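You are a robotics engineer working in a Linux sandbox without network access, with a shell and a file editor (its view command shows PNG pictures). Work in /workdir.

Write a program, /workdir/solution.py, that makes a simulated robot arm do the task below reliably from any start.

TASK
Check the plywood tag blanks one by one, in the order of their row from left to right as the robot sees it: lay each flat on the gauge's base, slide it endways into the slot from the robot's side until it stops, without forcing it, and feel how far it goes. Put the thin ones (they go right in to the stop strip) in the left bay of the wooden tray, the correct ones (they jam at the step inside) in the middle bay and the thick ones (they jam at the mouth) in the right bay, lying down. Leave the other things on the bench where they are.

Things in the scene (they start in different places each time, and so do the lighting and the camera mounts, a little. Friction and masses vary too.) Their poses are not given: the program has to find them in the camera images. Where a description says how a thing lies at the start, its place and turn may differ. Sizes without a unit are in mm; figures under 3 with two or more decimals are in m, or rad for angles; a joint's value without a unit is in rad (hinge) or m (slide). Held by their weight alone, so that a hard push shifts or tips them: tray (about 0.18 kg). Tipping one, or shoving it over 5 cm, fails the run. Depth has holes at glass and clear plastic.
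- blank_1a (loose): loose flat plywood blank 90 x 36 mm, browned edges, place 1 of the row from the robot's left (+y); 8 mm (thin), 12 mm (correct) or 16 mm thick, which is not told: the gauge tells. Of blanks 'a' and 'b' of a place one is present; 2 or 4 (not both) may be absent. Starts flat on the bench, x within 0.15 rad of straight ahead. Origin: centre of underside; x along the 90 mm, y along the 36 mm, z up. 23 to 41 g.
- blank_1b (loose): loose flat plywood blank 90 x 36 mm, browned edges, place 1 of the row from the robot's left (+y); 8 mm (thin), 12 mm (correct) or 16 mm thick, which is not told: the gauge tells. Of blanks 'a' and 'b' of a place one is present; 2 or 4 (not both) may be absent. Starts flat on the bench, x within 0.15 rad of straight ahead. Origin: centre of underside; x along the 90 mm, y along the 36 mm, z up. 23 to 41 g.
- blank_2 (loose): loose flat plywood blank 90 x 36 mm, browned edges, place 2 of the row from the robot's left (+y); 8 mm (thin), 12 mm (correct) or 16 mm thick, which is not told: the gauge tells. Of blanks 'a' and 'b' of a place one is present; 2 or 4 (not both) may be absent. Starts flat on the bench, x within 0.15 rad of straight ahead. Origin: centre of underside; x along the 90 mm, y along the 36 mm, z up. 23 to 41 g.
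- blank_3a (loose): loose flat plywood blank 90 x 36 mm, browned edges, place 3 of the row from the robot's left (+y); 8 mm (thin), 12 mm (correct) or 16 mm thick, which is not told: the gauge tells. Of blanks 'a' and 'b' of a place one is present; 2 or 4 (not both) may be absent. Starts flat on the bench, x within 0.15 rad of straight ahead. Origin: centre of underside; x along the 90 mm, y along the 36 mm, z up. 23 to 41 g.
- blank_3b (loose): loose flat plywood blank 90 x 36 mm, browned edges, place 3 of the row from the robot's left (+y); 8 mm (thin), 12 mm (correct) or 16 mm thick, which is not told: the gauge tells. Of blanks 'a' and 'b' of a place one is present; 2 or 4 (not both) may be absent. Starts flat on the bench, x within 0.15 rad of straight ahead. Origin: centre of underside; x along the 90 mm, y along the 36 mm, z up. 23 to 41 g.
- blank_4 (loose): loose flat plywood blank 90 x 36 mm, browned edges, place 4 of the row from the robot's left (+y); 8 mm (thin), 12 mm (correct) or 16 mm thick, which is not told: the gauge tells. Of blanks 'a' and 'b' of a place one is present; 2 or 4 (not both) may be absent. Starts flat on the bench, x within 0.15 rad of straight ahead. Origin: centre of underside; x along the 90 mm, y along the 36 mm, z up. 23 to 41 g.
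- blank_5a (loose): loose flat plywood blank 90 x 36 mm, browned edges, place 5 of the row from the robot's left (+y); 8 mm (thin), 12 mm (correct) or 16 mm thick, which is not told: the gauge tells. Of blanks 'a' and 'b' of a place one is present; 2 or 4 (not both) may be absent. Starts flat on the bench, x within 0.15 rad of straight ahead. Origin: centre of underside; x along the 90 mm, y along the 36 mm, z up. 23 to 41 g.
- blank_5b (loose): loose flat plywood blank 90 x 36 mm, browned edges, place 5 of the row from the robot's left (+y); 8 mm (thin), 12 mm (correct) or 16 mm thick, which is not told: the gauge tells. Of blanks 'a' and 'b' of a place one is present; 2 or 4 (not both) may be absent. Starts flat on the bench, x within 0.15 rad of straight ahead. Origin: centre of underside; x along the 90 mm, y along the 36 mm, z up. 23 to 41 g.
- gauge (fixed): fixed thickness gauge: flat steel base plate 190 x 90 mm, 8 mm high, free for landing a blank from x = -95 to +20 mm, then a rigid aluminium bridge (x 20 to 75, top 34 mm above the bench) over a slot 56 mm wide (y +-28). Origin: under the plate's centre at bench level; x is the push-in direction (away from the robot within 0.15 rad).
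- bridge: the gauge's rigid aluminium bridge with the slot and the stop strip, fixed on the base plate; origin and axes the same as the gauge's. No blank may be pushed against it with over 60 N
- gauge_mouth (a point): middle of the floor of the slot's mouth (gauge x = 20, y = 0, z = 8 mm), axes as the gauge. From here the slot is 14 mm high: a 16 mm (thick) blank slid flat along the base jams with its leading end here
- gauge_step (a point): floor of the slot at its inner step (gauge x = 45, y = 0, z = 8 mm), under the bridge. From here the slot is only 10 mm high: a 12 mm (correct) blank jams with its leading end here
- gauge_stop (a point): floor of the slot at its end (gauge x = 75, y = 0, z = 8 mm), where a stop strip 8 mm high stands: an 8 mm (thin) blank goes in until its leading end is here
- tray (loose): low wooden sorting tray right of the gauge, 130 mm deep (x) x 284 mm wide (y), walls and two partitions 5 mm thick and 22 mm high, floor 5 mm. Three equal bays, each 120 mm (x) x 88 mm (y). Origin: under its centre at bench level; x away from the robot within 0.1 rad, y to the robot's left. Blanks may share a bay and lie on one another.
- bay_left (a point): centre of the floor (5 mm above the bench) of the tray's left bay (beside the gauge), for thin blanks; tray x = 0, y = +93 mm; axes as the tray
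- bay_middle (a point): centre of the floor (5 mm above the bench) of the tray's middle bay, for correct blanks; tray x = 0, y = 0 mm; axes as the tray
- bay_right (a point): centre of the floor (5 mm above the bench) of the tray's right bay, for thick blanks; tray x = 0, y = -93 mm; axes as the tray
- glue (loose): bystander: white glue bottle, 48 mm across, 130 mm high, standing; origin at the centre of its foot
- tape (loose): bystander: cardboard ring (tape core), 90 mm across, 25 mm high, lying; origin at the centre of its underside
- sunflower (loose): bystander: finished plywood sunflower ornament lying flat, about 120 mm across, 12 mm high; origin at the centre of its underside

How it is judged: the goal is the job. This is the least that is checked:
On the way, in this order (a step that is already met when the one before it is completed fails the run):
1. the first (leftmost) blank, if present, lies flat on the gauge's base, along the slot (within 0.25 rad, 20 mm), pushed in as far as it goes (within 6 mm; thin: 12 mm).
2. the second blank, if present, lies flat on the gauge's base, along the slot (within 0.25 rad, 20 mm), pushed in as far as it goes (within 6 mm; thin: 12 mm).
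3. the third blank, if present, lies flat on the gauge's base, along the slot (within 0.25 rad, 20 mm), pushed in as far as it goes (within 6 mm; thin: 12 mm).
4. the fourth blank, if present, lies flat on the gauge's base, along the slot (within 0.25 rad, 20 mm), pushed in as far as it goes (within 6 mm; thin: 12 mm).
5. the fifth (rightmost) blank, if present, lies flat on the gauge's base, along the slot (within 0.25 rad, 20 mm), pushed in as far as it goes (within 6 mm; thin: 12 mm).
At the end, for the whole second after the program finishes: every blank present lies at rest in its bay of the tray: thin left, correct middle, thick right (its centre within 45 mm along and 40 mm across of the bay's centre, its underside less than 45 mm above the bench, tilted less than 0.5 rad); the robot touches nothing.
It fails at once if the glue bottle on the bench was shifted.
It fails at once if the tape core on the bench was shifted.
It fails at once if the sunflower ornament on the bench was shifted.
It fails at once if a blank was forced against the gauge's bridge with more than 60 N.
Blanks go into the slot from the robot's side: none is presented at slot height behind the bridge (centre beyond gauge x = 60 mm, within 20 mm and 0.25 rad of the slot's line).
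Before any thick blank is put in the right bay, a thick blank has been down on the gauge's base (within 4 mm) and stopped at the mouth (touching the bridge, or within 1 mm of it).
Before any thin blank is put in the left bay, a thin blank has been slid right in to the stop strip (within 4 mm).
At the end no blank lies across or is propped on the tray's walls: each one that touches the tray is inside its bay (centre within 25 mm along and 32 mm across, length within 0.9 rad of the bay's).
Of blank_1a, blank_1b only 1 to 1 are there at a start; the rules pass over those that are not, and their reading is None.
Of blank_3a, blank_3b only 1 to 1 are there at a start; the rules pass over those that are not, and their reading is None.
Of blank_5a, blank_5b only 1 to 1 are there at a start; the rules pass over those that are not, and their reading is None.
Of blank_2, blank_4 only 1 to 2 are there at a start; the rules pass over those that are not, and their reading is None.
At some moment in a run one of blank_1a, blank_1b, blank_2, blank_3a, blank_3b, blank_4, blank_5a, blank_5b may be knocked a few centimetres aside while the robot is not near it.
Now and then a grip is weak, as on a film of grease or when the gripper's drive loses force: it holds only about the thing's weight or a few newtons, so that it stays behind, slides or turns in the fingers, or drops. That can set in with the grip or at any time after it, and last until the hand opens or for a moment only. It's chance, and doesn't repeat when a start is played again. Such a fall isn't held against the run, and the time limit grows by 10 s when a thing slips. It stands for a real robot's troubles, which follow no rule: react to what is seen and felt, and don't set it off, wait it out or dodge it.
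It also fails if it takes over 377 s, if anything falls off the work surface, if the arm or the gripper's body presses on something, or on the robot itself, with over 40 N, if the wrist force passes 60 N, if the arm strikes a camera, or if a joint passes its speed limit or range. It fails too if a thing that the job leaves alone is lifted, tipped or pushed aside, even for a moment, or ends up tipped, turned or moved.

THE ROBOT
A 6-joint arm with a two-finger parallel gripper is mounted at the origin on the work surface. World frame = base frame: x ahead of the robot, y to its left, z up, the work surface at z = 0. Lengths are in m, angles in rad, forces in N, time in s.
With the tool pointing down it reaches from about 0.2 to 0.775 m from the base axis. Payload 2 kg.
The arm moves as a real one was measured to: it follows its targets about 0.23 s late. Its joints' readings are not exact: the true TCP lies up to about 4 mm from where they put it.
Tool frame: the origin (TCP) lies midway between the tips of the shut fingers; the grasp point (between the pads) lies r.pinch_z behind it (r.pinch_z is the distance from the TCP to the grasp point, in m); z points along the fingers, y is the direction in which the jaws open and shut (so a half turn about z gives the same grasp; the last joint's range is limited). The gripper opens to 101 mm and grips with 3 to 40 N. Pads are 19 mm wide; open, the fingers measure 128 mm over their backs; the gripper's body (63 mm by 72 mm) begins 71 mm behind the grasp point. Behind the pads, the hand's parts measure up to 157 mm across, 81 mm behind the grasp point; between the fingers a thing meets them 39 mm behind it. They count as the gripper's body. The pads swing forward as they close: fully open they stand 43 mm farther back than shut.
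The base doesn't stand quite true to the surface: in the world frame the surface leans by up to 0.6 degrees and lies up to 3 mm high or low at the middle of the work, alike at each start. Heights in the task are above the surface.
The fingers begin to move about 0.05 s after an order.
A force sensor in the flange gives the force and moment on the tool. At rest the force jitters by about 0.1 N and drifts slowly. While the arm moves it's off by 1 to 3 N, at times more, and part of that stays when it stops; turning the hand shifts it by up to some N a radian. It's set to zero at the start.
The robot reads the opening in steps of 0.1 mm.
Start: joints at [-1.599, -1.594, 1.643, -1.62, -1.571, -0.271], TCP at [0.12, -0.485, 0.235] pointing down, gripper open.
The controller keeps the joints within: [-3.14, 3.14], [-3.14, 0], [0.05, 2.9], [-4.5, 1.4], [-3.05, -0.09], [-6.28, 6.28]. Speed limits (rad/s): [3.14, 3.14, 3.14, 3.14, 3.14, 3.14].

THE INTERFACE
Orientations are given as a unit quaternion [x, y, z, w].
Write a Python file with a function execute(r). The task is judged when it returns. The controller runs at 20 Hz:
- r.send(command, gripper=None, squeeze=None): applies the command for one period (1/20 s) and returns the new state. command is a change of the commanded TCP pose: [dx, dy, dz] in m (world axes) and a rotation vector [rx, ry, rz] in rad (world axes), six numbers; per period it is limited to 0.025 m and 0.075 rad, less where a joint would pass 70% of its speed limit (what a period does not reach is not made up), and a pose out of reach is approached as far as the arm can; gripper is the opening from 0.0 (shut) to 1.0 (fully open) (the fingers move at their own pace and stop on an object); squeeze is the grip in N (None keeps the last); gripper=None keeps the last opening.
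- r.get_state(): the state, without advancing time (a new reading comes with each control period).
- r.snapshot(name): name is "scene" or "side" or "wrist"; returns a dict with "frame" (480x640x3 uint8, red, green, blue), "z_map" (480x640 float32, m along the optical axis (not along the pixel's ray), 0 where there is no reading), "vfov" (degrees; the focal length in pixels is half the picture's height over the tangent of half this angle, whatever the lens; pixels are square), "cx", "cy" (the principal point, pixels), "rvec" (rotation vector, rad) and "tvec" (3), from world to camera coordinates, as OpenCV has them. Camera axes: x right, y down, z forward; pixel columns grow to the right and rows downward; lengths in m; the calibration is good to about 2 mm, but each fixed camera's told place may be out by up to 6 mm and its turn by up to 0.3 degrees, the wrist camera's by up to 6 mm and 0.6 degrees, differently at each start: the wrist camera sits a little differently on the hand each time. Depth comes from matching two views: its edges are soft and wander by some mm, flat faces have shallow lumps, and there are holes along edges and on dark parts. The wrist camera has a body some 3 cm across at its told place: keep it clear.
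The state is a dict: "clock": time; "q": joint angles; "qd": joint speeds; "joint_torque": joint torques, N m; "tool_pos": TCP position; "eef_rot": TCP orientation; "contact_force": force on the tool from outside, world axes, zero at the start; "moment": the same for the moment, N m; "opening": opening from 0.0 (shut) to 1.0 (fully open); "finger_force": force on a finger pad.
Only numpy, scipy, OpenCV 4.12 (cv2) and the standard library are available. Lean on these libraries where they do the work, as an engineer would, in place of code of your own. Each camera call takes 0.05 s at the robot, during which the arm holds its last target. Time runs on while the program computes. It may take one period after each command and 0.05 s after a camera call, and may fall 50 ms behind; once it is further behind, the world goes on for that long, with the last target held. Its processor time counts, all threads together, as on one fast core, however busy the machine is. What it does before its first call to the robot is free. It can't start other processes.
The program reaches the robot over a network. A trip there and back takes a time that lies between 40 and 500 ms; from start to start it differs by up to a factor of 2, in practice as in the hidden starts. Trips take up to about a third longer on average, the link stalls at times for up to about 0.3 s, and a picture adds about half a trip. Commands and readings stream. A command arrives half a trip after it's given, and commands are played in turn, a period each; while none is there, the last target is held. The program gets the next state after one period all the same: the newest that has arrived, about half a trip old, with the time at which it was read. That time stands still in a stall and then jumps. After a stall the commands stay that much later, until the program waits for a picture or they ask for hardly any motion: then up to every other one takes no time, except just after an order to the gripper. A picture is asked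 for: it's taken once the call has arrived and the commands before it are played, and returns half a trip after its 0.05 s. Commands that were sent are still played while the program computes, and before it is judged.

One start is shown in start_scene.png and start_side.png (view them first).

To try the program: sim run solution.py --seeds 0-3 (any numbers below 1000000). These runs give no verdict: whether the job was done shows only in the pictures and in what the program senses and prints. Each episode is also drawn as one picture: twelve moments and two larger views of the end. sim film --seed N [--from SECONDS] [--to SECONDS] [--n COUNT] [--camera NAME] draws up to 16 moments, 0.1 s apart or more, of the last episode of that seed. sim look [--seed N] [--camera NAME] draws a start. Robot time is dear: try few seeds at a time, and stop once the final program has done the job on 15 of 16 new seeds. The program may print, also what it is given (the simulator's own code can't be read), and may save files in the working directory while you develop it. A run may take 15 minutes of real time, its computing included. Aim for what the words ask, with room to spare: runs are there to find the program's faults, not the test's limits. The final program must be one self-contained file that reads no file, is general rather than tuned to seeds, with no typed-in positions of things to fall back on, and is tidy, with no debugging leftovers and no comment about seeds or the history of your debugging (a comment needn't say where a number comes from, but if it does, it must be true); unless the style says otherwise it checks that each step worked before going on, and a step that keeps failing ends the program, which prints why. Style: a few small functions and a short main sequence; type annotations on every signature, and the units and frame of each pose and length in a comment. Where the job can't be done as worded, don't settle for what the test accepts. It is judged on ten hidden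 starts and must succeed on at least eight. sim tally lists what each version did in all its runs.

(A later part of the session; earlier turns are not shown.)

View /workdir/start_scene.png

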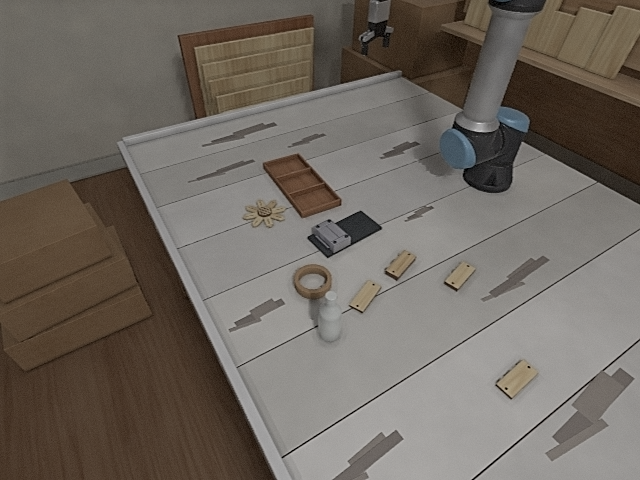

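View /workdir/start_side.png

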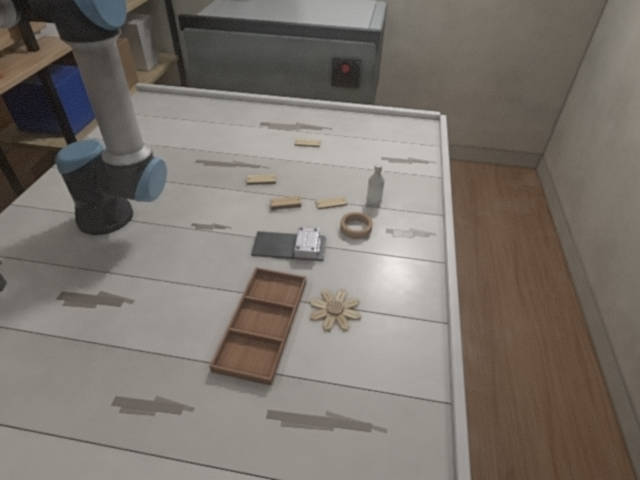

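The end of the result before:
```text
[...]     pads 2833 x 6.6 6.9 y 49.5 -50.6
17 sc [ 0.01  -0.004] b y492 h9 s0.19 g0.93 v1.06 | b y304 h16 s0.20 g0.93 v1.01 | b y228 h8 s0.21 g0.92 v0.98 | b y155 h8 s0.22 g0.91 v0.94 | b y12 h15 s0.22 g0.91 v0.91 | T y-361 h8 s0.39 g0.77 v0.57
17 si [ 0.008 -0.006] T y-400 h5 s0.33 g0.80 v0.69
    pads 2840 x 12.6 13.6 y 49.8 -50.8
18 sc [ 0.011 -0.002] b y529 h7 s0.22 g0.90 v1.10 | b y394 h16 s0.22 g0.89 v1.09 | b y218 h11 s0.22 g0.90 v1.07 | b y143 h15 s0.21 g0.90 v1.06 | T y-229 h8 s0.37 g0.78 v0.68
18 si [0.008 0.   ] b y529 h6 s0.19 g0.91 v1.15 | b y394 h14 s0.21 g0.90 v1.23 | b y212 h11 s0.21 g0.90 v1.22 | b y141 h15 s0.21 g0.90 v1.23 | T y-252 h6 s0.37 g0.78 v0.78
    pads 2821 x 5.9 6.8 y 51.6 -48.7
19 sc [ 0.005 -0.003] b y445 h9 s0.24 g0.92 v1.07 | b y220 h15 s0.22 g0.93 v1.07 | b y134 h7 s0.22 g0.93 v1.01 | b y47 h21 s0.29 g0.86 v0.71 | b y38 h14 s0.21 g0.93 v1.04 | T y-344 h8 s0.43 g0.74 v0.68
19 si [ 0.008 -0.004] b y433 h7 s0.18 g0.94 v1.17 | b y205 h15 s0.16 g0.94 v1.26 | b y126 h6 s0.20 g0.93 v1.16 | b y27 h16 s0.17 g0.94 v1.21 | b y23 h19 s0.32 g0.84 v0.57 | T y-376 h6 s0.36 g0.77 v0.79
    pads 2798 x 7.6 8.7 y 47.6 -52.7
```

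```bash
cd /workdir; cat > solution.py <<'E'
"""Gauge the plywood blanks by feel, left to right, and sort them into the tray.

Units are m, rad, N and s. A Pose takes a thing's own frame to the world frame unless a
comment says otherwise. The hand frame sits at the TCP with z up the fingers, y along the
jaws and x towards the wrist camera. A blank's frame sits at the centre of its top face.
"""
from dataclasses import dataclass
from typing import Any

import cv2
import numpy as np
from scipy.spatial.transform import RigidTransform as Pose
from scipy.spatial.transform import Rotation

PERIOD = 0.05  # s per command
TRIES = 6  # attempts at one step before the program gives up

# Blank and gauge, m. Gauge frame: under the plate's centre, x into the slot.
LENGTH, WIDTH = 0.090, 0.036
PLATE_TOP, BRIDGE_TOP, MOUTH_X = 0.008, 0.034, 0.020
LANDING_X = -0.038  # where a blank's centre is laid, gauge frame
# Tray, m. Tray frame: under its centre, y to the left.
TRAY_SIZE, TRAY_FLOOR = (0.130, 0.284), 0.005
LANE_X = -0.135  # blanks travel along this line in front of the tray, tray frame

# Hand, m.
FULL_OPENING, OPENING = 0.101, 0.052
PAD_WIDTH, FINGER_THICKNESS = 0.019, 0.0135
PAD_RETREAT = 0.004  # the fingertips stand this far behind the TCP when holding a blank
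TIP_CLEARANCE = 0.0018  # fingertips above the underside of a held blank
END_GRIP = -0.031  # x of the grip that leaves room for the whole slot, blank frame
CARRY_HEIGHT = 0.050  # underside of a carried blank above the bench
TOOL_TO_HAND = Rotation.from_euler("x", np.pi)

FAST, SLOW, CREEP = 0.30, 0.03, 0.004  # m/s
CARRY_SQUEEZE, SLIDE_SQUEEZE = 25.0, 10.0  # N; the light grip slips before a blank is forced
TOUCH, BUMP = 4.0, 15.0  # N against the motion: a felt stop, an unexpected collision


@dataclass(frozen=True)
class Grade:
    name: str
    thickness: float  # m
    stop_x: float  # where the leading end stops, m, gauge frame
    bay_y: float  # centre of its bay, m, tray frame


GRADES = (Grade("thick", 0.016, 0.020, -0.093), Grade("correct", 0.012, 0.045, 0.0),
          Grade("thin", 0.008, 0.075, 0.093))


@dataclass(eq=False)
class Blank:
    name: str
    pose: Pose  # last seen or expected, world frame
    thickness: float = 0.0  # m, as seen; sets the grip height, the gauge decides the grade


@dataclass
class Bench:
    level: Rotation  # lean of the bench, world frame
    gauge: Pose  # world frame
    tray: Pose  # world frame
    blanks: list[Blank]  # in the order of the row


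class Failure(Exception):
    """A step keeps failing; the program ends."""


def offset(x: float = 0.0, y: float = 0.0, z: float = 0.0, yaw: float = 0.0) -> Pose:
    """A shift (m) and a turn about z (rad) in the frame of the pose it is multiplied onto."""
    return Pose.from_components([x, y, z], Rotation.from_euler("z", yaw))


def heading(pose: Pose) -> float:
    """Direction of the pose's x axis in its parent's xy plane, rad."""
    x_axis = pose.rotation.as_matrix()[:, 0]
    return float(np.arctan2(x_axis[1], x_axis[0]))


def tilt(pose: Pose) -> float:
    """Angle between the pose's z axis and its parent's, rad."""
    return float(np.arccos(min(pose.rotation.as_matrix()[2, 2], 1.0)))


def lean_of(normal: np.ndarray) -> Rotation:
    """The smallest turn that takes world z to the normal."""
    return Rotation.align_vectors([normal], [[0.0, 0.0, 1.0]])[0]


# ---------------------------------------------------------------- seeing

def fit_plane(points: np.ndarray, tolerance: float) -> tuple[np.ndarray, np.ndarray]:
    """A point and the upward normal of the plane that most points (m) lie within tolerance of."""
    rng = np.random.default_rng(0)
    points = points[rng.permutation(len(points))[:2000]].astype(float)
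    a, b, c = points[rng.integers(len(points), size=(3, 60))]
    normals = np.cross(b - a, c - a)
    normals /= np.linalg.norm(normals, axis=1, keepdims=True) + 1e-15
    support = np.abs(points @ normals.T - (a * normals).sum(1)) < tolerance
    near = support[:, np.argmax(support.sum(0) * normals.any(1))]
    for _ in range(3):
        centre = points[near].mean(0)
        normal = np.linalg.eigh(np.cov(points[near].T))[1][:, 0]
        near = np.abs((points - centre) @ normal) < tolerance
    return centre, normal * np.sign(normal[2])


def fit_rectangle(points: np.ndarray, plane: Pose) -> tuple[Pose, np.ndarray]:
    """Pose and (x, y) size, m, of the box round world points in a plane; x is roughly ahead."""
    flat = plane.inv().apply(points)[:, :2].astype(np.float32)
    centre, size, degrees = cv2.minAreaRect(flat)
    quarters = round(degrees / 90)
    pose = plane * offset(*centre, yaw=np.radians(degrees - 90 * quarters))
    return pose, np.roll(size, quarters)


def regions(mask: np.ndarray, min_pixels: int) -> list[np.ndarray]:
    """The connected parts of a mask, cleared of specks, largest first."""
    mask = cv2.morphologyEx(mask.astype(np.uint8), cv2.MORPH_OPEN, np.ones((3, 3)))
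    _, labels, stats, _ = cv2.connectedComponentsWithStats(mask, connectivity=4)
    areas = stats[1:, cv2.CC_STAT_AREA]
    return [labels == i + 1 for i in np.argsort(-areas) if areas[i] >= min_pixels]


class View:
    """One picture as world points (m), heights above the bench (m) and colour classes."""

    def __init__(self, shot: dict, correction: np.ndarray) -> None:
        """correction: true minus told place of the camera, m, world frame."""
        to_world = Rotation.from_rotvec(np.ravel(shot["rvec"])).inv()
        depth = shot["z_map"]
        focal = depth.shape[0] / 2 / np.tan(np.radians(shot["vfov"]) / 2)
        row, col = np.indices(depth.shape)
        rays = np.dstack([(col - shot["cx"]) / focal, (row - shot["cy"]) / focal,
                          np.ones(depth.shape)])
        self.eye = correction - to_world.apply(np.ravel(shot["tvec"]))
        self.rays = rays @ to_world.as_matrix().T
        depth = np.where(depth > 0, depth, cv2.medianBlur(depth, 5))
        self.points = self.eye + self.rays * depth[..., None]
        x, y, z = np.moveaxis(self.points, 2, 0)
        self.valid = (depth > 0) & (x > 0.13) & (np.hypot(x, y) < 0.85) & (z > -0.02)

        colour = cv2.GaussianBlur(shot["frame"].astype(np.float32), (0, 0), 0.8) + 1
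        low = self.valid & (z < 0.02)
        pale = low & (colour[..., 2] > 0.8 * np.percentile(colour[low, 2], 80))
        self.origin, self.normal = fit_plane(self.points[pale], 0.002)
        self.height = (self.points - self.origin) @ self.normal
        red, green, blue = np.moveaxis(colour / np.median(colour[pale], axis=0), 2, 0)
        self.grey = self.valid & (blue > 0.86 * red)
        self.plywood = self.valid & ~self.grey & (green > 0.83 * red) & (green > 0.55)
        self.brown = self.valid & ~self.grey & ~self.plywood

    def plane(self) -> Pose:
        """The bench's surface as this picture has it, world frame."""
        return Pose.from_components(self.origin, lean_of(self.normal))

    def faces(self) -> list[tuple[Pose, np.ndarray]]:
        """World pose and (x, y) size, m, of every flat plywood face."""
        found = []
        todo = regions(self.plywood & (self.height > 0.002) & (self.height < 0.12), 80)
        while todo:
            region = todo.pop()
            centre, normal = fit_plane(self.points[region], 0.0015)
            flat = region & (np.abs((self.points - centre) @ normal) < 0.0035)
            for part in regions(flat, 80):
                rays = self.rays[part]
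                outline = self.eye + rays * ((centre - self.eye) @ normal / (rays @ normal))[:, None]
                found.append(fit_rectangle(outline, Pose.from_components(centre, lean_of(normal))))
            if flat.any():
                todo += regions(region & ~flat, region.sum() // 5 + 80)
        return found


def blank_poses(view: View, slack: float, gauge: Pose) -> list[Pose]:
    """World poses of the blanks in view; slack (m) is how far a face's size may be off."""
    poses = []
    for pose, size in view.faces():
        local = gauge.inv() * pose
        x, y, _ = local.translation
        in_slot = abs(y) < 0.015 and x < MOUTH_X < x + size[0] / 2 + 0.015 and tilt(local) < 0.2
        if in_slot and 0.020 < size[0] < LENGTH + slack and abs(size[1] - WIDTH) < slack:
            poses.append(pose * offset(x=(LENGTH - size[0]) / 2 if size[0] < LENGTH - slack else 0))
        elif abs(size.max() - LENGTH) < 2 * slack and abs(size.min() - WIDTH) < slack:
            quarter = np.copysign(np.pi / 2, -heading(pose))
            poses.append(pose * offset(yaw=quarter) if size[1] > size[0] else pose)
    return poses


def find_bridge(view: View) -> Pose:
    """Rough gauge pose, world frame, from the top of its bridge."""
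    for region in regions(view.grey & (np.abs(view.height - BRIDGE_TOP) < 0.007), 150):
        pose, size = fit_rectangle(view.points[region], view.plane())
        if np.abs(size - (0.055, 0.085)).max() < 0.025:
            return pose * offset(x=-MOUTH_X - 0.055 / 2)
    raise Failure("the gauge's bridge is not in the picture")


def find_gauge(view: View) -> Pose:
    """Gauge pose, world frame: its line from the base plate, its mouth from the bridge."""
    rough = find_bridge(view)
    x, y, _ = np.moveaxis(rough.inv().apply(view.points.reshape(-1, 3)).reshape(view.points.shape), 2, 0)
    raised = view.grey & (np.abs(y) < 0.06) & (view.height > PLATE_TOP / 2)
    plates = regions(raised & (x > -0.11) & (x < 0.005) & (view.height < 0.012), 1000)
    if not plates:
        raise Failure("the gauge's base plate is not in the picture")
    plate, size = fit_rectangle(view.points[plates[0]], view.plane())
    if abs(size[1] - 0.090) > 0.010:
        raise Failure("the gauge's base plate is not seen whole")
    top = raised & (np.abs(x - MOUTH_X) < 0.02) & (np.abs(view.height - BRIDGE_TOP) < 0.008)
    return plate * offset(x=np.percentile(plate.inv().apply(view.points[top])[:, 0], 0.5) - MOUTH_X)


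def find_tray(view: View) -> Pose:
    """Tray pose, world frame, from the rim of its walls."""
    for region in regions(view.brown & (view.height > 0.002) & (view.height < 0.03), 1000):
        rim = region & (view.height > 0.013)
        if rim.any():
            pose, size = fit_rectangle(view.points[rim], view.plane())
            if np.abs(size - TRAY_SIZE).max() < 0.025:
                return pose
    raise Failure("the tray is not in the picture")


# ---------------------------------------------------------------- moving

class Arm:
    """The robot, with its commanded hand pose and the wrist camera's calibration."""

    def __init__(self, robot: Any) -> None:
        self.robot = robot
        self.state = robot.get_state()
        self.target = self.hand()  # commanded, world frame
        self.camera_error = np.zeros(3)  # true minus told place, m, hand frame
        self.holding = False

    def hand(self) -> Pose:
        """The hand's pose as last read, world frame."""
        turn = Rotation.from_quat(self.state["eef_rot"]) * TOOL_TO_HAND
        return Pose.from_components(self.state["tool_pos"], turn)

    def opening(self) -> float:
        """Gap between the pads, m."""
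        return self.state["opening"] * FULL_OPENING

    def lost(self) -> bool:
        """Whether the fingers have closed past the blank they should hold."""
        return self.holding and self.opening() < WIDTH - 0.006

    def step(self, pose: Pose) -> None:
        """Command a hand pose (world frame) for one period."""
        turn = (pose.rotation * self.target.rotation.inv()).as_rotvec()
        self.state = self.robot.send(np.r_[pose.translation - self.target.translation, turn])
        self.target = pose

    def follow(self, path: list[Pose], limit: float) -> bool:
        """Play hand poses (world frame) and let the arm catch up with the last.

        If a force of limit (N) opposes the motion or the blank is lost, stay where that
        was felt and return False.
        """
        rest_force = self.state["contact_force"].copy()
        direction, felt = np.zeros(3), 0
        for i, pose in enumerate(path + path[-1:] * 40):
            self.step(pose)
            lag = pose.translation - self.state["tool_pos"]
            if np.linalg.norm(lag) > 0.0003:
                direction = lag / np.linalg.norm(lag)
            felt = felt + 1 if (rest_force - self.state["contact_force"]) @ direction > limit else 0
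            if felt == 2 or self.lost():
                self.back_off()
                return False
            turn_lag = (pose.rotation * self.hand().rotation.inv()).magnitude()
            if i >= len(path) and np.linalg.norm(lag) < 0.0003 and turn_lag < 0.005:
                break
        return True

    def back_off(self) -> None:
        """Take the command, which runs ahead of the arm, back to the pose last read."""
        for pose in line(self.target, self.hand(), 0.4, ease=False) + [self.hand()] * 10:
            self.step(pose)

    def move(self, *poses: Pose, speed: float = FAST, limit: float = BUMP) -> bool:
        """Move through hand poses (world frame) in straight lines; speed in m/s, limit in N."""
        starts = (self.target,) + poses
        return self.follow([p for a, b in zip(starts, poses) for p in line(a, b, speed)], limit)

    def creep(self, pose: Pose) -> bool:
        """Feel the way to a hand pose (world frame); True if a touch stopped the hand."""
        return not self.follow(line(self.target, pose, CREEP, ease=False), TOUCH)

    def fingers(self, gap: float, squeeze: float = CARRY_SQUEEZE) -> None:
        """Drive the fingers to a gap (m), or onto a blank with squeeze (N), and wait for them."""
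        self.holding = False
        before, readings = self.opening(), {}
        for _ in range(60):
            self.state = self.robot.send(np.zeros(6), gripper=gap / FULL_OPENING, squeeze=squeeze)
            readings[self.state["clock"]] = self.opening()
            recent = list(readings.values())[-4:]
            stalled = len(recent) == 4 and np.ptp(recent) < 0.0003 and abs(recent[0] - before) > 0.002
            if stalled or abs(self.opening() - gap) < 0.001:
                return

    def look(self) -> View:
        """A picture from the wrist camera."""
        return View(self.robot.snapshot("wrist"), self.target.rotation.apply(self.camera_error))


def line(start: Pose, end: Pose, speed: float, ease: bool = True) -> list[Pose]:
    """One pose (world frame) per period from start to end at no more than speed (m/s)."""
    shift = end.translation - start.translation
    turn = (end.rotation * start.rotation.inv()).as_rotvec()
    distance = np.linalg.norm(shift)
    seconds = max(distance / speed, np.linalg.norm(turn) / 0.9)
    if ease:
        seconds = max(1.5 * seconds, np.sqrt(6 * distance / 1.5))  # at most 1.5 m/s^2
    share = np.linspace(0, 1, int(seconds / PERIOD) + 2)[1:]
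    if ease:
        share = share ** 2 * (3 - 2 * share)
    return [Pose.from_components(start.translation + s * shift,
                                 Rotation.from_rotvec(s * turn) * start.rotation) for s in share]


def above(pose: Pose, z: float, level: Rotation) -> Pose:
    """A level pose at world height z (m) with the place and heading of pose (world frame)."""
    return Pose.from_components([*pose.translation[:2], z],
                                level * Rotation.from_euler("z", heading(pose)))


def travel(arm: Arm, pose: Pose) -> None:
    """Take the empty hand to a pose (world frame), crossing at the higher of the two heights."""
    here = arm.target
    rise = pose.translation[2] - here.translation[2]
    corner = offset(z=rise) * here if rise > 0 else offset(z=-rise) * pose
    if not arm.move(corner, pose):
        raise Failure("the empty hand ran into something")


# ---------------------------------------------------------------- the job

def survey(arm: Arm) -> Bench:
    """Rough places of everything, and the order of the row, from the scene camera."""
    view = View(arm.robot.snapshot("scene"), np.zeros(3))
    gauge = find_bridge(view)
    poses = [p for p in blank_poses(view, 0.016, gauge)
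             if (p.translation - view.origin) @ view.normal < 0.019]
    if len(poses) not in (4, 5):
        raise Failure(f"{len(poses)} blanks are seen where there should be 4 or 5")
    poses.sort(key=lambda p: -p.translation[1])
    blanks = [Blank(f"blank {i + 1} from the left", p) for i, p in enumerate(poses)]
    return Bench(lean_of(view.normal), gauge, find_tray(view), blanks)


def centre_camera(arm: Arm) -> None:
    """Find the wrist camera's error across the hand from where it sees the wide-open pads."""
    view = arm.look()
    x, y, z = arm.target.inv().apply(view.points.reshape(-1, 3)).T
    pads = (np.abs(z - 0.061) < 0.007) & (np.abs(x) < 0.025) & (np.abs(y) < 0.075)
    left, right = y[pads & (y > 0)], y[pads & (y < 0)]
    if min(len(left), len(right)) < 100:
        raise Failure("the wrist camera does not see the pads")
    arm.camera_error[0] = PAD_WIDTH / 2 - np.percentile(x[pads], 80)
    arm.camera_error[1] = -(np.percentile(left, 15) + np.percentile(right, 85)) / 2


def measure_gauge(arm: Arm, bench: Bench) -> None:
    """Locate the gauge from close by; a touch on its plate gives the camera's height error."""
    travel(arm, above(bench.gauge * offset(x=-0.06), 0.11, bench.level))
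    seen = find_gauge(arm.look())
    arm.fingers(0.0)
    spot = seen * offset(x=LANDING_X, z=PLATE_TOP)
    spot = above(spot, spot.translation[2], bench.level)
    if not (arm.move(spot * offset(z=0.009)) and arm.creep(spot * offset(z=-0.010))):
        raise Failure("the gauge's plate is not felt where it is seen")
    error = arm.target.translation[2] - spot.translation[2]
    arm.camera_error[2] = error
    bench.gauge = spot * offset(x=-LANDING_X, z=error - PLATE_TOP)
    arm.move(spot * offset(z=0.05))
    arm.fingers(OPENING)


def measure_tray(arm: Arm, bench: Bench) -> View:
    """Locate the tray from above and return the picture."""
    travel(arm, above(bench.tray * offset(x=-0.045), 0.16, bench.level))
    view = arm.look()
    seen = find_tray(view)
    bench.tray = above(seen, seen.translation[2], bench.level)
    return view


def recognise(view: View, bench: Bench, blank: Blank) -> Pose | None:
    """World pose of the blank seen nearest its expected place that is not one of the others."""
    def is_other(pose: Pose) -> bool:
        gaps = [pose.translation - b.pose.translation for b in bench.blanks if b is not blank]
        return any(np.hypot(g[0], g[1]) < 0.025 and g[2] < 0.005 + 0.010 * (not b.thickness)
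                   for g, b in zip(gaps, [b for b in bench.blanks if b is not blank]))

    poses = [p for p in blank_poses(view, 0.006, bench.gauge) if not is_other(p)]
    return min(poses, default=None,
               key=lambda p: np.linalg.norm((p.translation - blank.pose.translation)[:2]))


def locate(arm: Arm, bench: Bench, blank: Blank) -> View:
    """Update the blank's pose from close above it, searching from higher up if it has moved."""
    misses = 0
    for _ in range(TRIES):
        expected = blank.pose
        travel(arm, above(expected * offset(x=-0.03 - 0.02 * misses), 0.075 + 0.08 * misses, bench.level))
        view = arm.look()
        pose = recognise(view, bench, blank)
        if pose is None:
            misses = min(misses + 1, 3)
            continue
        blank.pose = pose if tilt(pose) > 0.07 else above(pose, pose.translation[2], bench.level)
        if misses == 0 and np.linalg.norm((pose.translation - expected.translation)[:2]) < 0.03:
            blank.thickness = blank.thickness or float((pose.translation - view.origin) @ view.normal)
            return view
        misses = 0
    raise Failure(f"{blank.name} cannot be found")


def grip_pose(blank: Blank, x: float) -> Pose:
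    """Hand pose, blank frame, for a grip x (m) along the blank."""
    return offset(x=x, z=TIP_CLEARANCE - PAD_RETREAT - blank.thickness)


def free_grip(view: View, blank: Blank) -> float:
    """The x (m, blank frame) nearest the blank's centre that has room for the fingers."""
    x, y, z = blank.pose.inv().apply(view.points[view.valid]).T
    beside = ((np.abs(y) > WIDTH / 2 + 0.004) & (np.abs(y) < OPENING / 2 + FINGER_THICKNESS + 0.001)
              & (z > 0.005 - blank.thickness) & (z < 0.035))
    return min((0.0, -0.015, 0.015, END_GRIP, -END_GRIP),
               key=lambda g: np.sum(np.abs(x[beside] - g) < PAD_WIDTH / 2 + 0.003) // 30)


def take(arm: Arm, blank: Blank, grip: Pose, squeeze: float) -> bool:
    """Close on the blank with the hand at grip (blank frame); True if it is held."""
    hand = blank.pose * grip
    if arm.move(hand * offset(z=0.030)) and arm.move(hand, speed=0.06, limit=8.0):
        arm.fingers(0.0, squeeze)
        arm.holding = abs(arm.opening() - WIDTH) < 0.004
    if not arm.holding:
        print(f"{blank.name}: no grip")
        arm.fingers(OPENING)
    return arm.holding


def let_go(arm: Arm, blank: Blank, grip: Pose) -> None:
    """Open the hand and expect the blank where the hand, at grip (blank frame), had it."""
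    if arm.lost():
        print(f"{blank.name}: slipped from the fingers")
    blank.pose = arm.target * grip.inv()
    arm.fingers(OPENING)


def lower(arm: Arm, hand: Pose) -> None:
    """Bring a held blank down to a hand pose (world frame), or until it rests on something."""
    if arm.move(hand * offset(z=0.008), speed=0.15, limit=8.0):
        arm.move(hand, speed=0.02, limit=TOUCH)


def on_plate(bench: Bench, blank: Blank) -> bool:
    """Whether the blank lies flat on the gauge's plate, in line with the slot."""
    local = bench.gauge.inv() * blank.pose
    x, y, z = local.translation
    return (-0.06 < x < 0.04 and abs(y) < 0.012 and abs(heading(local)) < 0.2
            and tilt(local) < 0.07 and abs(z - blank.thickness - PLATE_TOP) < 0.003)


def lay_on_plate(arm: Arm, bench: Bench, blank: Blank, view: View) -> None:
    """Carry the blank to the gauge, coming in from the side, clear of the bridge."""
    grip = grip_pose(blank, free_grip(view, blank))
    if not take(arm, blank, grip, CARRY_SQUEEZE):
        return
    height = CARRY_HEIGHT + blank.thickness
    x, y, _ = (bench.gauge.inv() * blank.pose).translation
    landing = bench.gauge * offset(x=LANDING_X, z=PLATE_TOP + blank.thickness + 0.0005)
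    drawn_in = offset(x=min(landing.translation[0] - blank.pose.translation[0], 0.0)) * blank.pose
    route = [above(p, height, bench.level) * grip for p in (blank.pose, drawn_in, landing)]
    if arm.move(*route):
        lower(arm, landing * grip)
    let_go(arm, blank, grip)


def slide_in(arm: Arm, bench: Bench, blank: Blank) -> Grade | None:
    """Slide the blank into the slot; the grade at whose stop it was felt to jam, if any."""
    grip = grip_pose(blank, END_GRIP)
    if not take(arm, blank, grip, SLIDE_SQUEEZE):
        return None
    z = (bench.gauge.inv() * blank.pose).translation[2] + 0.0005

    def hand_at(leading_x: float) -> Pose:
        """Hand pose, world frame, that puts the leading end at leading_x (m, gauge frame)."""
        return bench.gauge * offset(x=leading_x - LENGTH / 2, z=z) * grip

    felt = None
    if arm.move(arm.target * offset(z=0.0005), hand_at(MOUTH_X - 0.008), speed=SLOW):
        for grade in GRADES:
            if not arm.move(hand_at(grade.stop_x - 0.004), speed=SLOW, limit=1.5 * TOUCH):
                break
            if arm.creep(hand_at(grade.stop_x + 0.005)):
                felt = None if arm.lost() else grade
                break
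    let_go(arm, blank, grip)
    return felt


def gauge_blank(arm: Arm, bench: Bench, blank: Blank) -> Grade:
    """Gauge the blank; a felt stop counts once the camera shows the blank lying at it."""
    view = locate(arm, bench, blank)
    for _ in range(TRIES):
        if not on_plate(bench, blank):
            lay_on_plate(arm, bench, blank, view)
            view = locate(arm, bench, blank)
        if on_plate(bench, blank):
            grade = slide_in(arm, bench, blank)
            view = locate(arm, bench, blank)
            leading_x = (bench.gauge.inv() * blank.pose).translation[0] + LENGTH / 2
            print(f"DBG lead {leading_x*1000:.1f} thick {blank.thickness*1000:.1f} {grade}")
            if (grade and on_plate(bench, blank) and abs(leading_x - grade.stop_x) < 0.004
                    and abs(blank.thickness - grade.thickness) < 0.003):
                return grade
            print(f"{blank.name}: no clear stop, gauging it again")
    raise Failure(f"{blank.name} could not be gauged")


def sits_in_hand(arm: Arm, bench: Bench, grip: Pose) -> bool:
    """Whether the camera shows a blank still held at grip (blank frame)."""
    slips = [grip * arm.target.inv() * p for p in blank_poses(arm.look(), 0.006, bench.gauge)]
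    return any(np.linalg.norm(s.translation) < 0.006 and tilt(s) < 0.12 for s in slips)


def lay_in_bay(arm: Arm, bench: Bench, blank: Blank, place: Pose, view: View) -> None:
    """Carry the blank round the front of the tray and lay it at place (world frame)."""
    x = (bench.gauge.inv() * blank.pose).translation[0]
    in_gauge = on_plate(bench, blank)
    grip = grip_pose(blank, np.clip(MOUTH_X - 0.021 - x, END_GRIP, 0.0) if in_gauge
                     else free_grip(view, blank))
    if not take(arm, blank, grip, CARRY_SQUEEZE):
        return
    start = blank.pose
    if in_gauge:
        start = offset(z=0.0005) * start * offset(x=min(LANDING_X - x, 0.0))
        if not arm.move(arm.target * offset(z=0.0005), start * grip, speed=0.08):
            return let_go(arm, blank, grip)
    x, y, _ = (bench.tray.inv() * start).translation
    gate = bench.tray * offset(x=LANE_X, y=(bench.tray.inv() * place).translation[1], z=blank.thickness)
    height = max(CARRY_HEIGHT + blank.thickness, place.translation[2] + 0.015)
    route = (start, bench.tray * offset(x=min(x, LANE_X), y=y), gate)
    if arm.move(*[above(p, height, bench.level) * grip for p in route]):
        if not sits_in_hand(arm, bench, grip):
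            print(f"{blank.name}: shifted in the fingers, putting it down to grip it again")
            lower(arm, gate * offset(z=0.001) * grip)
        elif arm.move(above(place, height, bench.level) * grip, speed=0.2):
            lower(arm, place * grip)
    let_go(arm, blank, grip)


def in_bay(bench: Bench, blank: Blank, grade: Grade) -> bool:
    """Whether the blank lies flat inside its bay."""
    local = bench.tray.inv() * blank.pose
    x, y, z = local.translation
    return (abs(x) < 0.018 and abs(y - grade.bay_y) < 0.027 and abs(heading(local)) < 0.6
            and tilt(local) < 0.12 and z - blank.thickness < 0.042)


def sort_blank(arm: Arm, bench: Bench, blank: Blank, grade: Grade) -> None:
    """Lay the blank in its bay, on top of those already there, and see that it lies there."""
    view = None
    for _ in range(TRIES):
        pile = sum(b.thickness for b in bench.blanks if b is not blank and in_bay(bench, b, grade))
        place = bench.tray * offset(y=grade.bay_y, z=TRAY_FLOOR + pile + blank.thickness + 0.0005)
        lay_in_bay(arm, bench, blank, place, view)
        view = locate(arm, bench, blank)
        print("DBG bay", ((bench.tray.inv() * blank.pose).translation * 1000).round(1))
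        if in_bay(bench, blank, grade):
            return
    raise Failure(f"{blank.name} could not be laid in its bay")


def execute(r: Any) -> None:
    try:
        arm = Arm(r)
        bench = survey(arm)
        centre_camera(arm)
        measure_gauge(arm, bench)
        for blank in bench.blanks:
            measure_tray(arm, bench)
            grade = gauge_blank(arm, bench, blank)
            sort_blank(arm, bench, blank, grade)
            print(f"{blank.name}: {grade.name}, in its bay")
    except Failure as failure:
        print(f"Stopped: {failure}")
E
cat > t1.py <<'E'
from solution import *
import pickle,time
class Rb:
    def __init__(s,o): s.o=o
    def get_state(s): return s.o['s']
    def snapshot(s,n): return s.o[n]
for i in range(20):
    a=Arm(Rb(pickle.load(open(f's/s{i}.pk','rb'))));t=time.time()
    try:
        b=survey(a);centre_camera(a)
        print(i,[tuple((k.pose.translation[:2]*1000).round().astype(int).tolist())+(round(heading(k.pose),1),) for k in b.blanks],b.gauge.translation.round(3),round(heading(b.gauge),2),b.tray.translation.round(3),round(heading(b.tray),2),a.camera_error.round(4),round(time.time()-t,2))
    except Failure as e: print(i,e)
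E
python3 t1.py
```

```text
0 [(408, 382, -0.1), (597, 284, 0.1), (456, 190, 0.3), (604, 110, 0.0), (470, 9, -0.5)] [ 0.47  -0.117  0.   ] -0.14 [ 0.42  -0.347  0.   ] 0.04 [0.0026 0.0023 0.    ] 0.16
1 [(433, 481, -0.1), (427, 369, 0.4), (568, 322, 0.0), (455, -41, 0.0)] [ 0.493 -0.142 -0.005] 0.13 [ 0.412 -0.4   -0.005] -0.02 [ 0.0022 -0.0036  0.    ] 0.13
2 6 blanks are seen where there should be 4 or 5
3 [(613, 341, 0.1), (450, 304, 0.2), (530, 248, 0.4), (411, 189, 0.2), (706, -149, 0.8)] [ 0.527  0.014 -0.005] 0.02 [ 0.459 -0.231 -0.004] -0.07 [-0.0005  0.0007  0.    ] 0.13
4 [(469, 490, -0.2), (554, 337, -0.1), (393, 294, 0.3), (646, 233, 0.4), (494, 169, 0.7)] [ 0.545 -0.178  0.004] -0.19 [ 0.459 -0.427  0.005] -0.07 [-0.0007  0.0006  0.    ] 0.13
5 [(456, 535, 0.0), (600, 318, -0.4), (580, 156, -0.1), (416, 75, -0.2)] [ 0.534 -0.099  0.002] -0.11 [ 0.412 -0.36   0.004] -0.12 [-0.0037  0.0019  0.    ] 0.12
6 [(370, 352, 0.2), (446, 265, 0.1), (635, 228, 0.2), (517, 192, 0.5), (708, -189, 1.4)] [ 0.603  0.008 -0.001] -0.0 [ 0.574 -0.231 -0.   ] -0.03 [-0.0002  0.0025  0.    ] 0.13
7 [(400, 405, -0.1), (448, 155, 0.3), (579, 79, -0.5), (417, 43, -0.4), (733, -193, 1.1)] [ 0.611 -0.033  0.   ] -0.05 [ 0.521 -0.278  0.   ] 0.06 [ 0.0001 -0.0011  0.    ] 0.13
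8 7 blanks are seen where there should be 4 or 5
9 6 blanks are seen where there should be 4 or 5
10 [(396, 495, 0.7), (518, 435, -0.1), (613, 285, 0.4), (470, 219, -0.2), (459, 113, 0.4)] [ 0.503 -0.117 -0.003] -0.13 [ 0.406 -0.365 -0.004] 0.05 [ 0.0036 -0.0032  0.    ] 0.15
11 [(441, 300, 0.2), (494, 223, 0.0), (416, 145, -0.4), (572, -38, -0.0)] [ 0.546 -0.173 -0.003] -0.12 [ 0.481 -0.409 -0.002] -0.08 [0.0048 0.0022 0.    ] 0.14
12 6 blanks are seen where there should be 4 or 5
13 7 blanks are seen where there should be 4 or 5
14 [(414, 514, -0.1), (438, 440, -0.2), (513, 245, 0.0), (450, 166, 0.0), (588, 119, -0.2)] [ 0.562 -0.077 -0.005] 0.1 [ 0.485 -0.32  -0.006] 0.04 [0.0024 0.0019 0.    ] 0.13
15 [(432, 463, 0.4), (442, 356, 0.6), (584, 235, 0.3), (469, 195, 0.1)] [ 0.522 -0.125 -0.007] -0.16 [ 0.449 -0.39  -0.007] -0.04 [-0.0011 -0.0047  0.    ] 0.13
16 7 blanks are seen where there should be 4 or 5
17 7 blanks are seen where there should be 4 or 5
18 [(441, 530, 0.3), (589, 395, 0.0), (627, 216, -0.2), (587, 141, -0.1)] [ 0.574  0.013 -0.006] -0.14 [ 0.554 -0.238 -0.006] 0.01 [0.003  0.0014 0.    ] 0.12
19 [(384, 443, 0.6), (563, 217, -0.0), (415, 133, -0.4), (579, 38, -0.0)] [ 0.627 -0.1   -0.   ] -0.11 [ 0.552 -0.354 -0.   ] 0.01 [ 0.0013 -0.0026  0.    ] 0.13
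```

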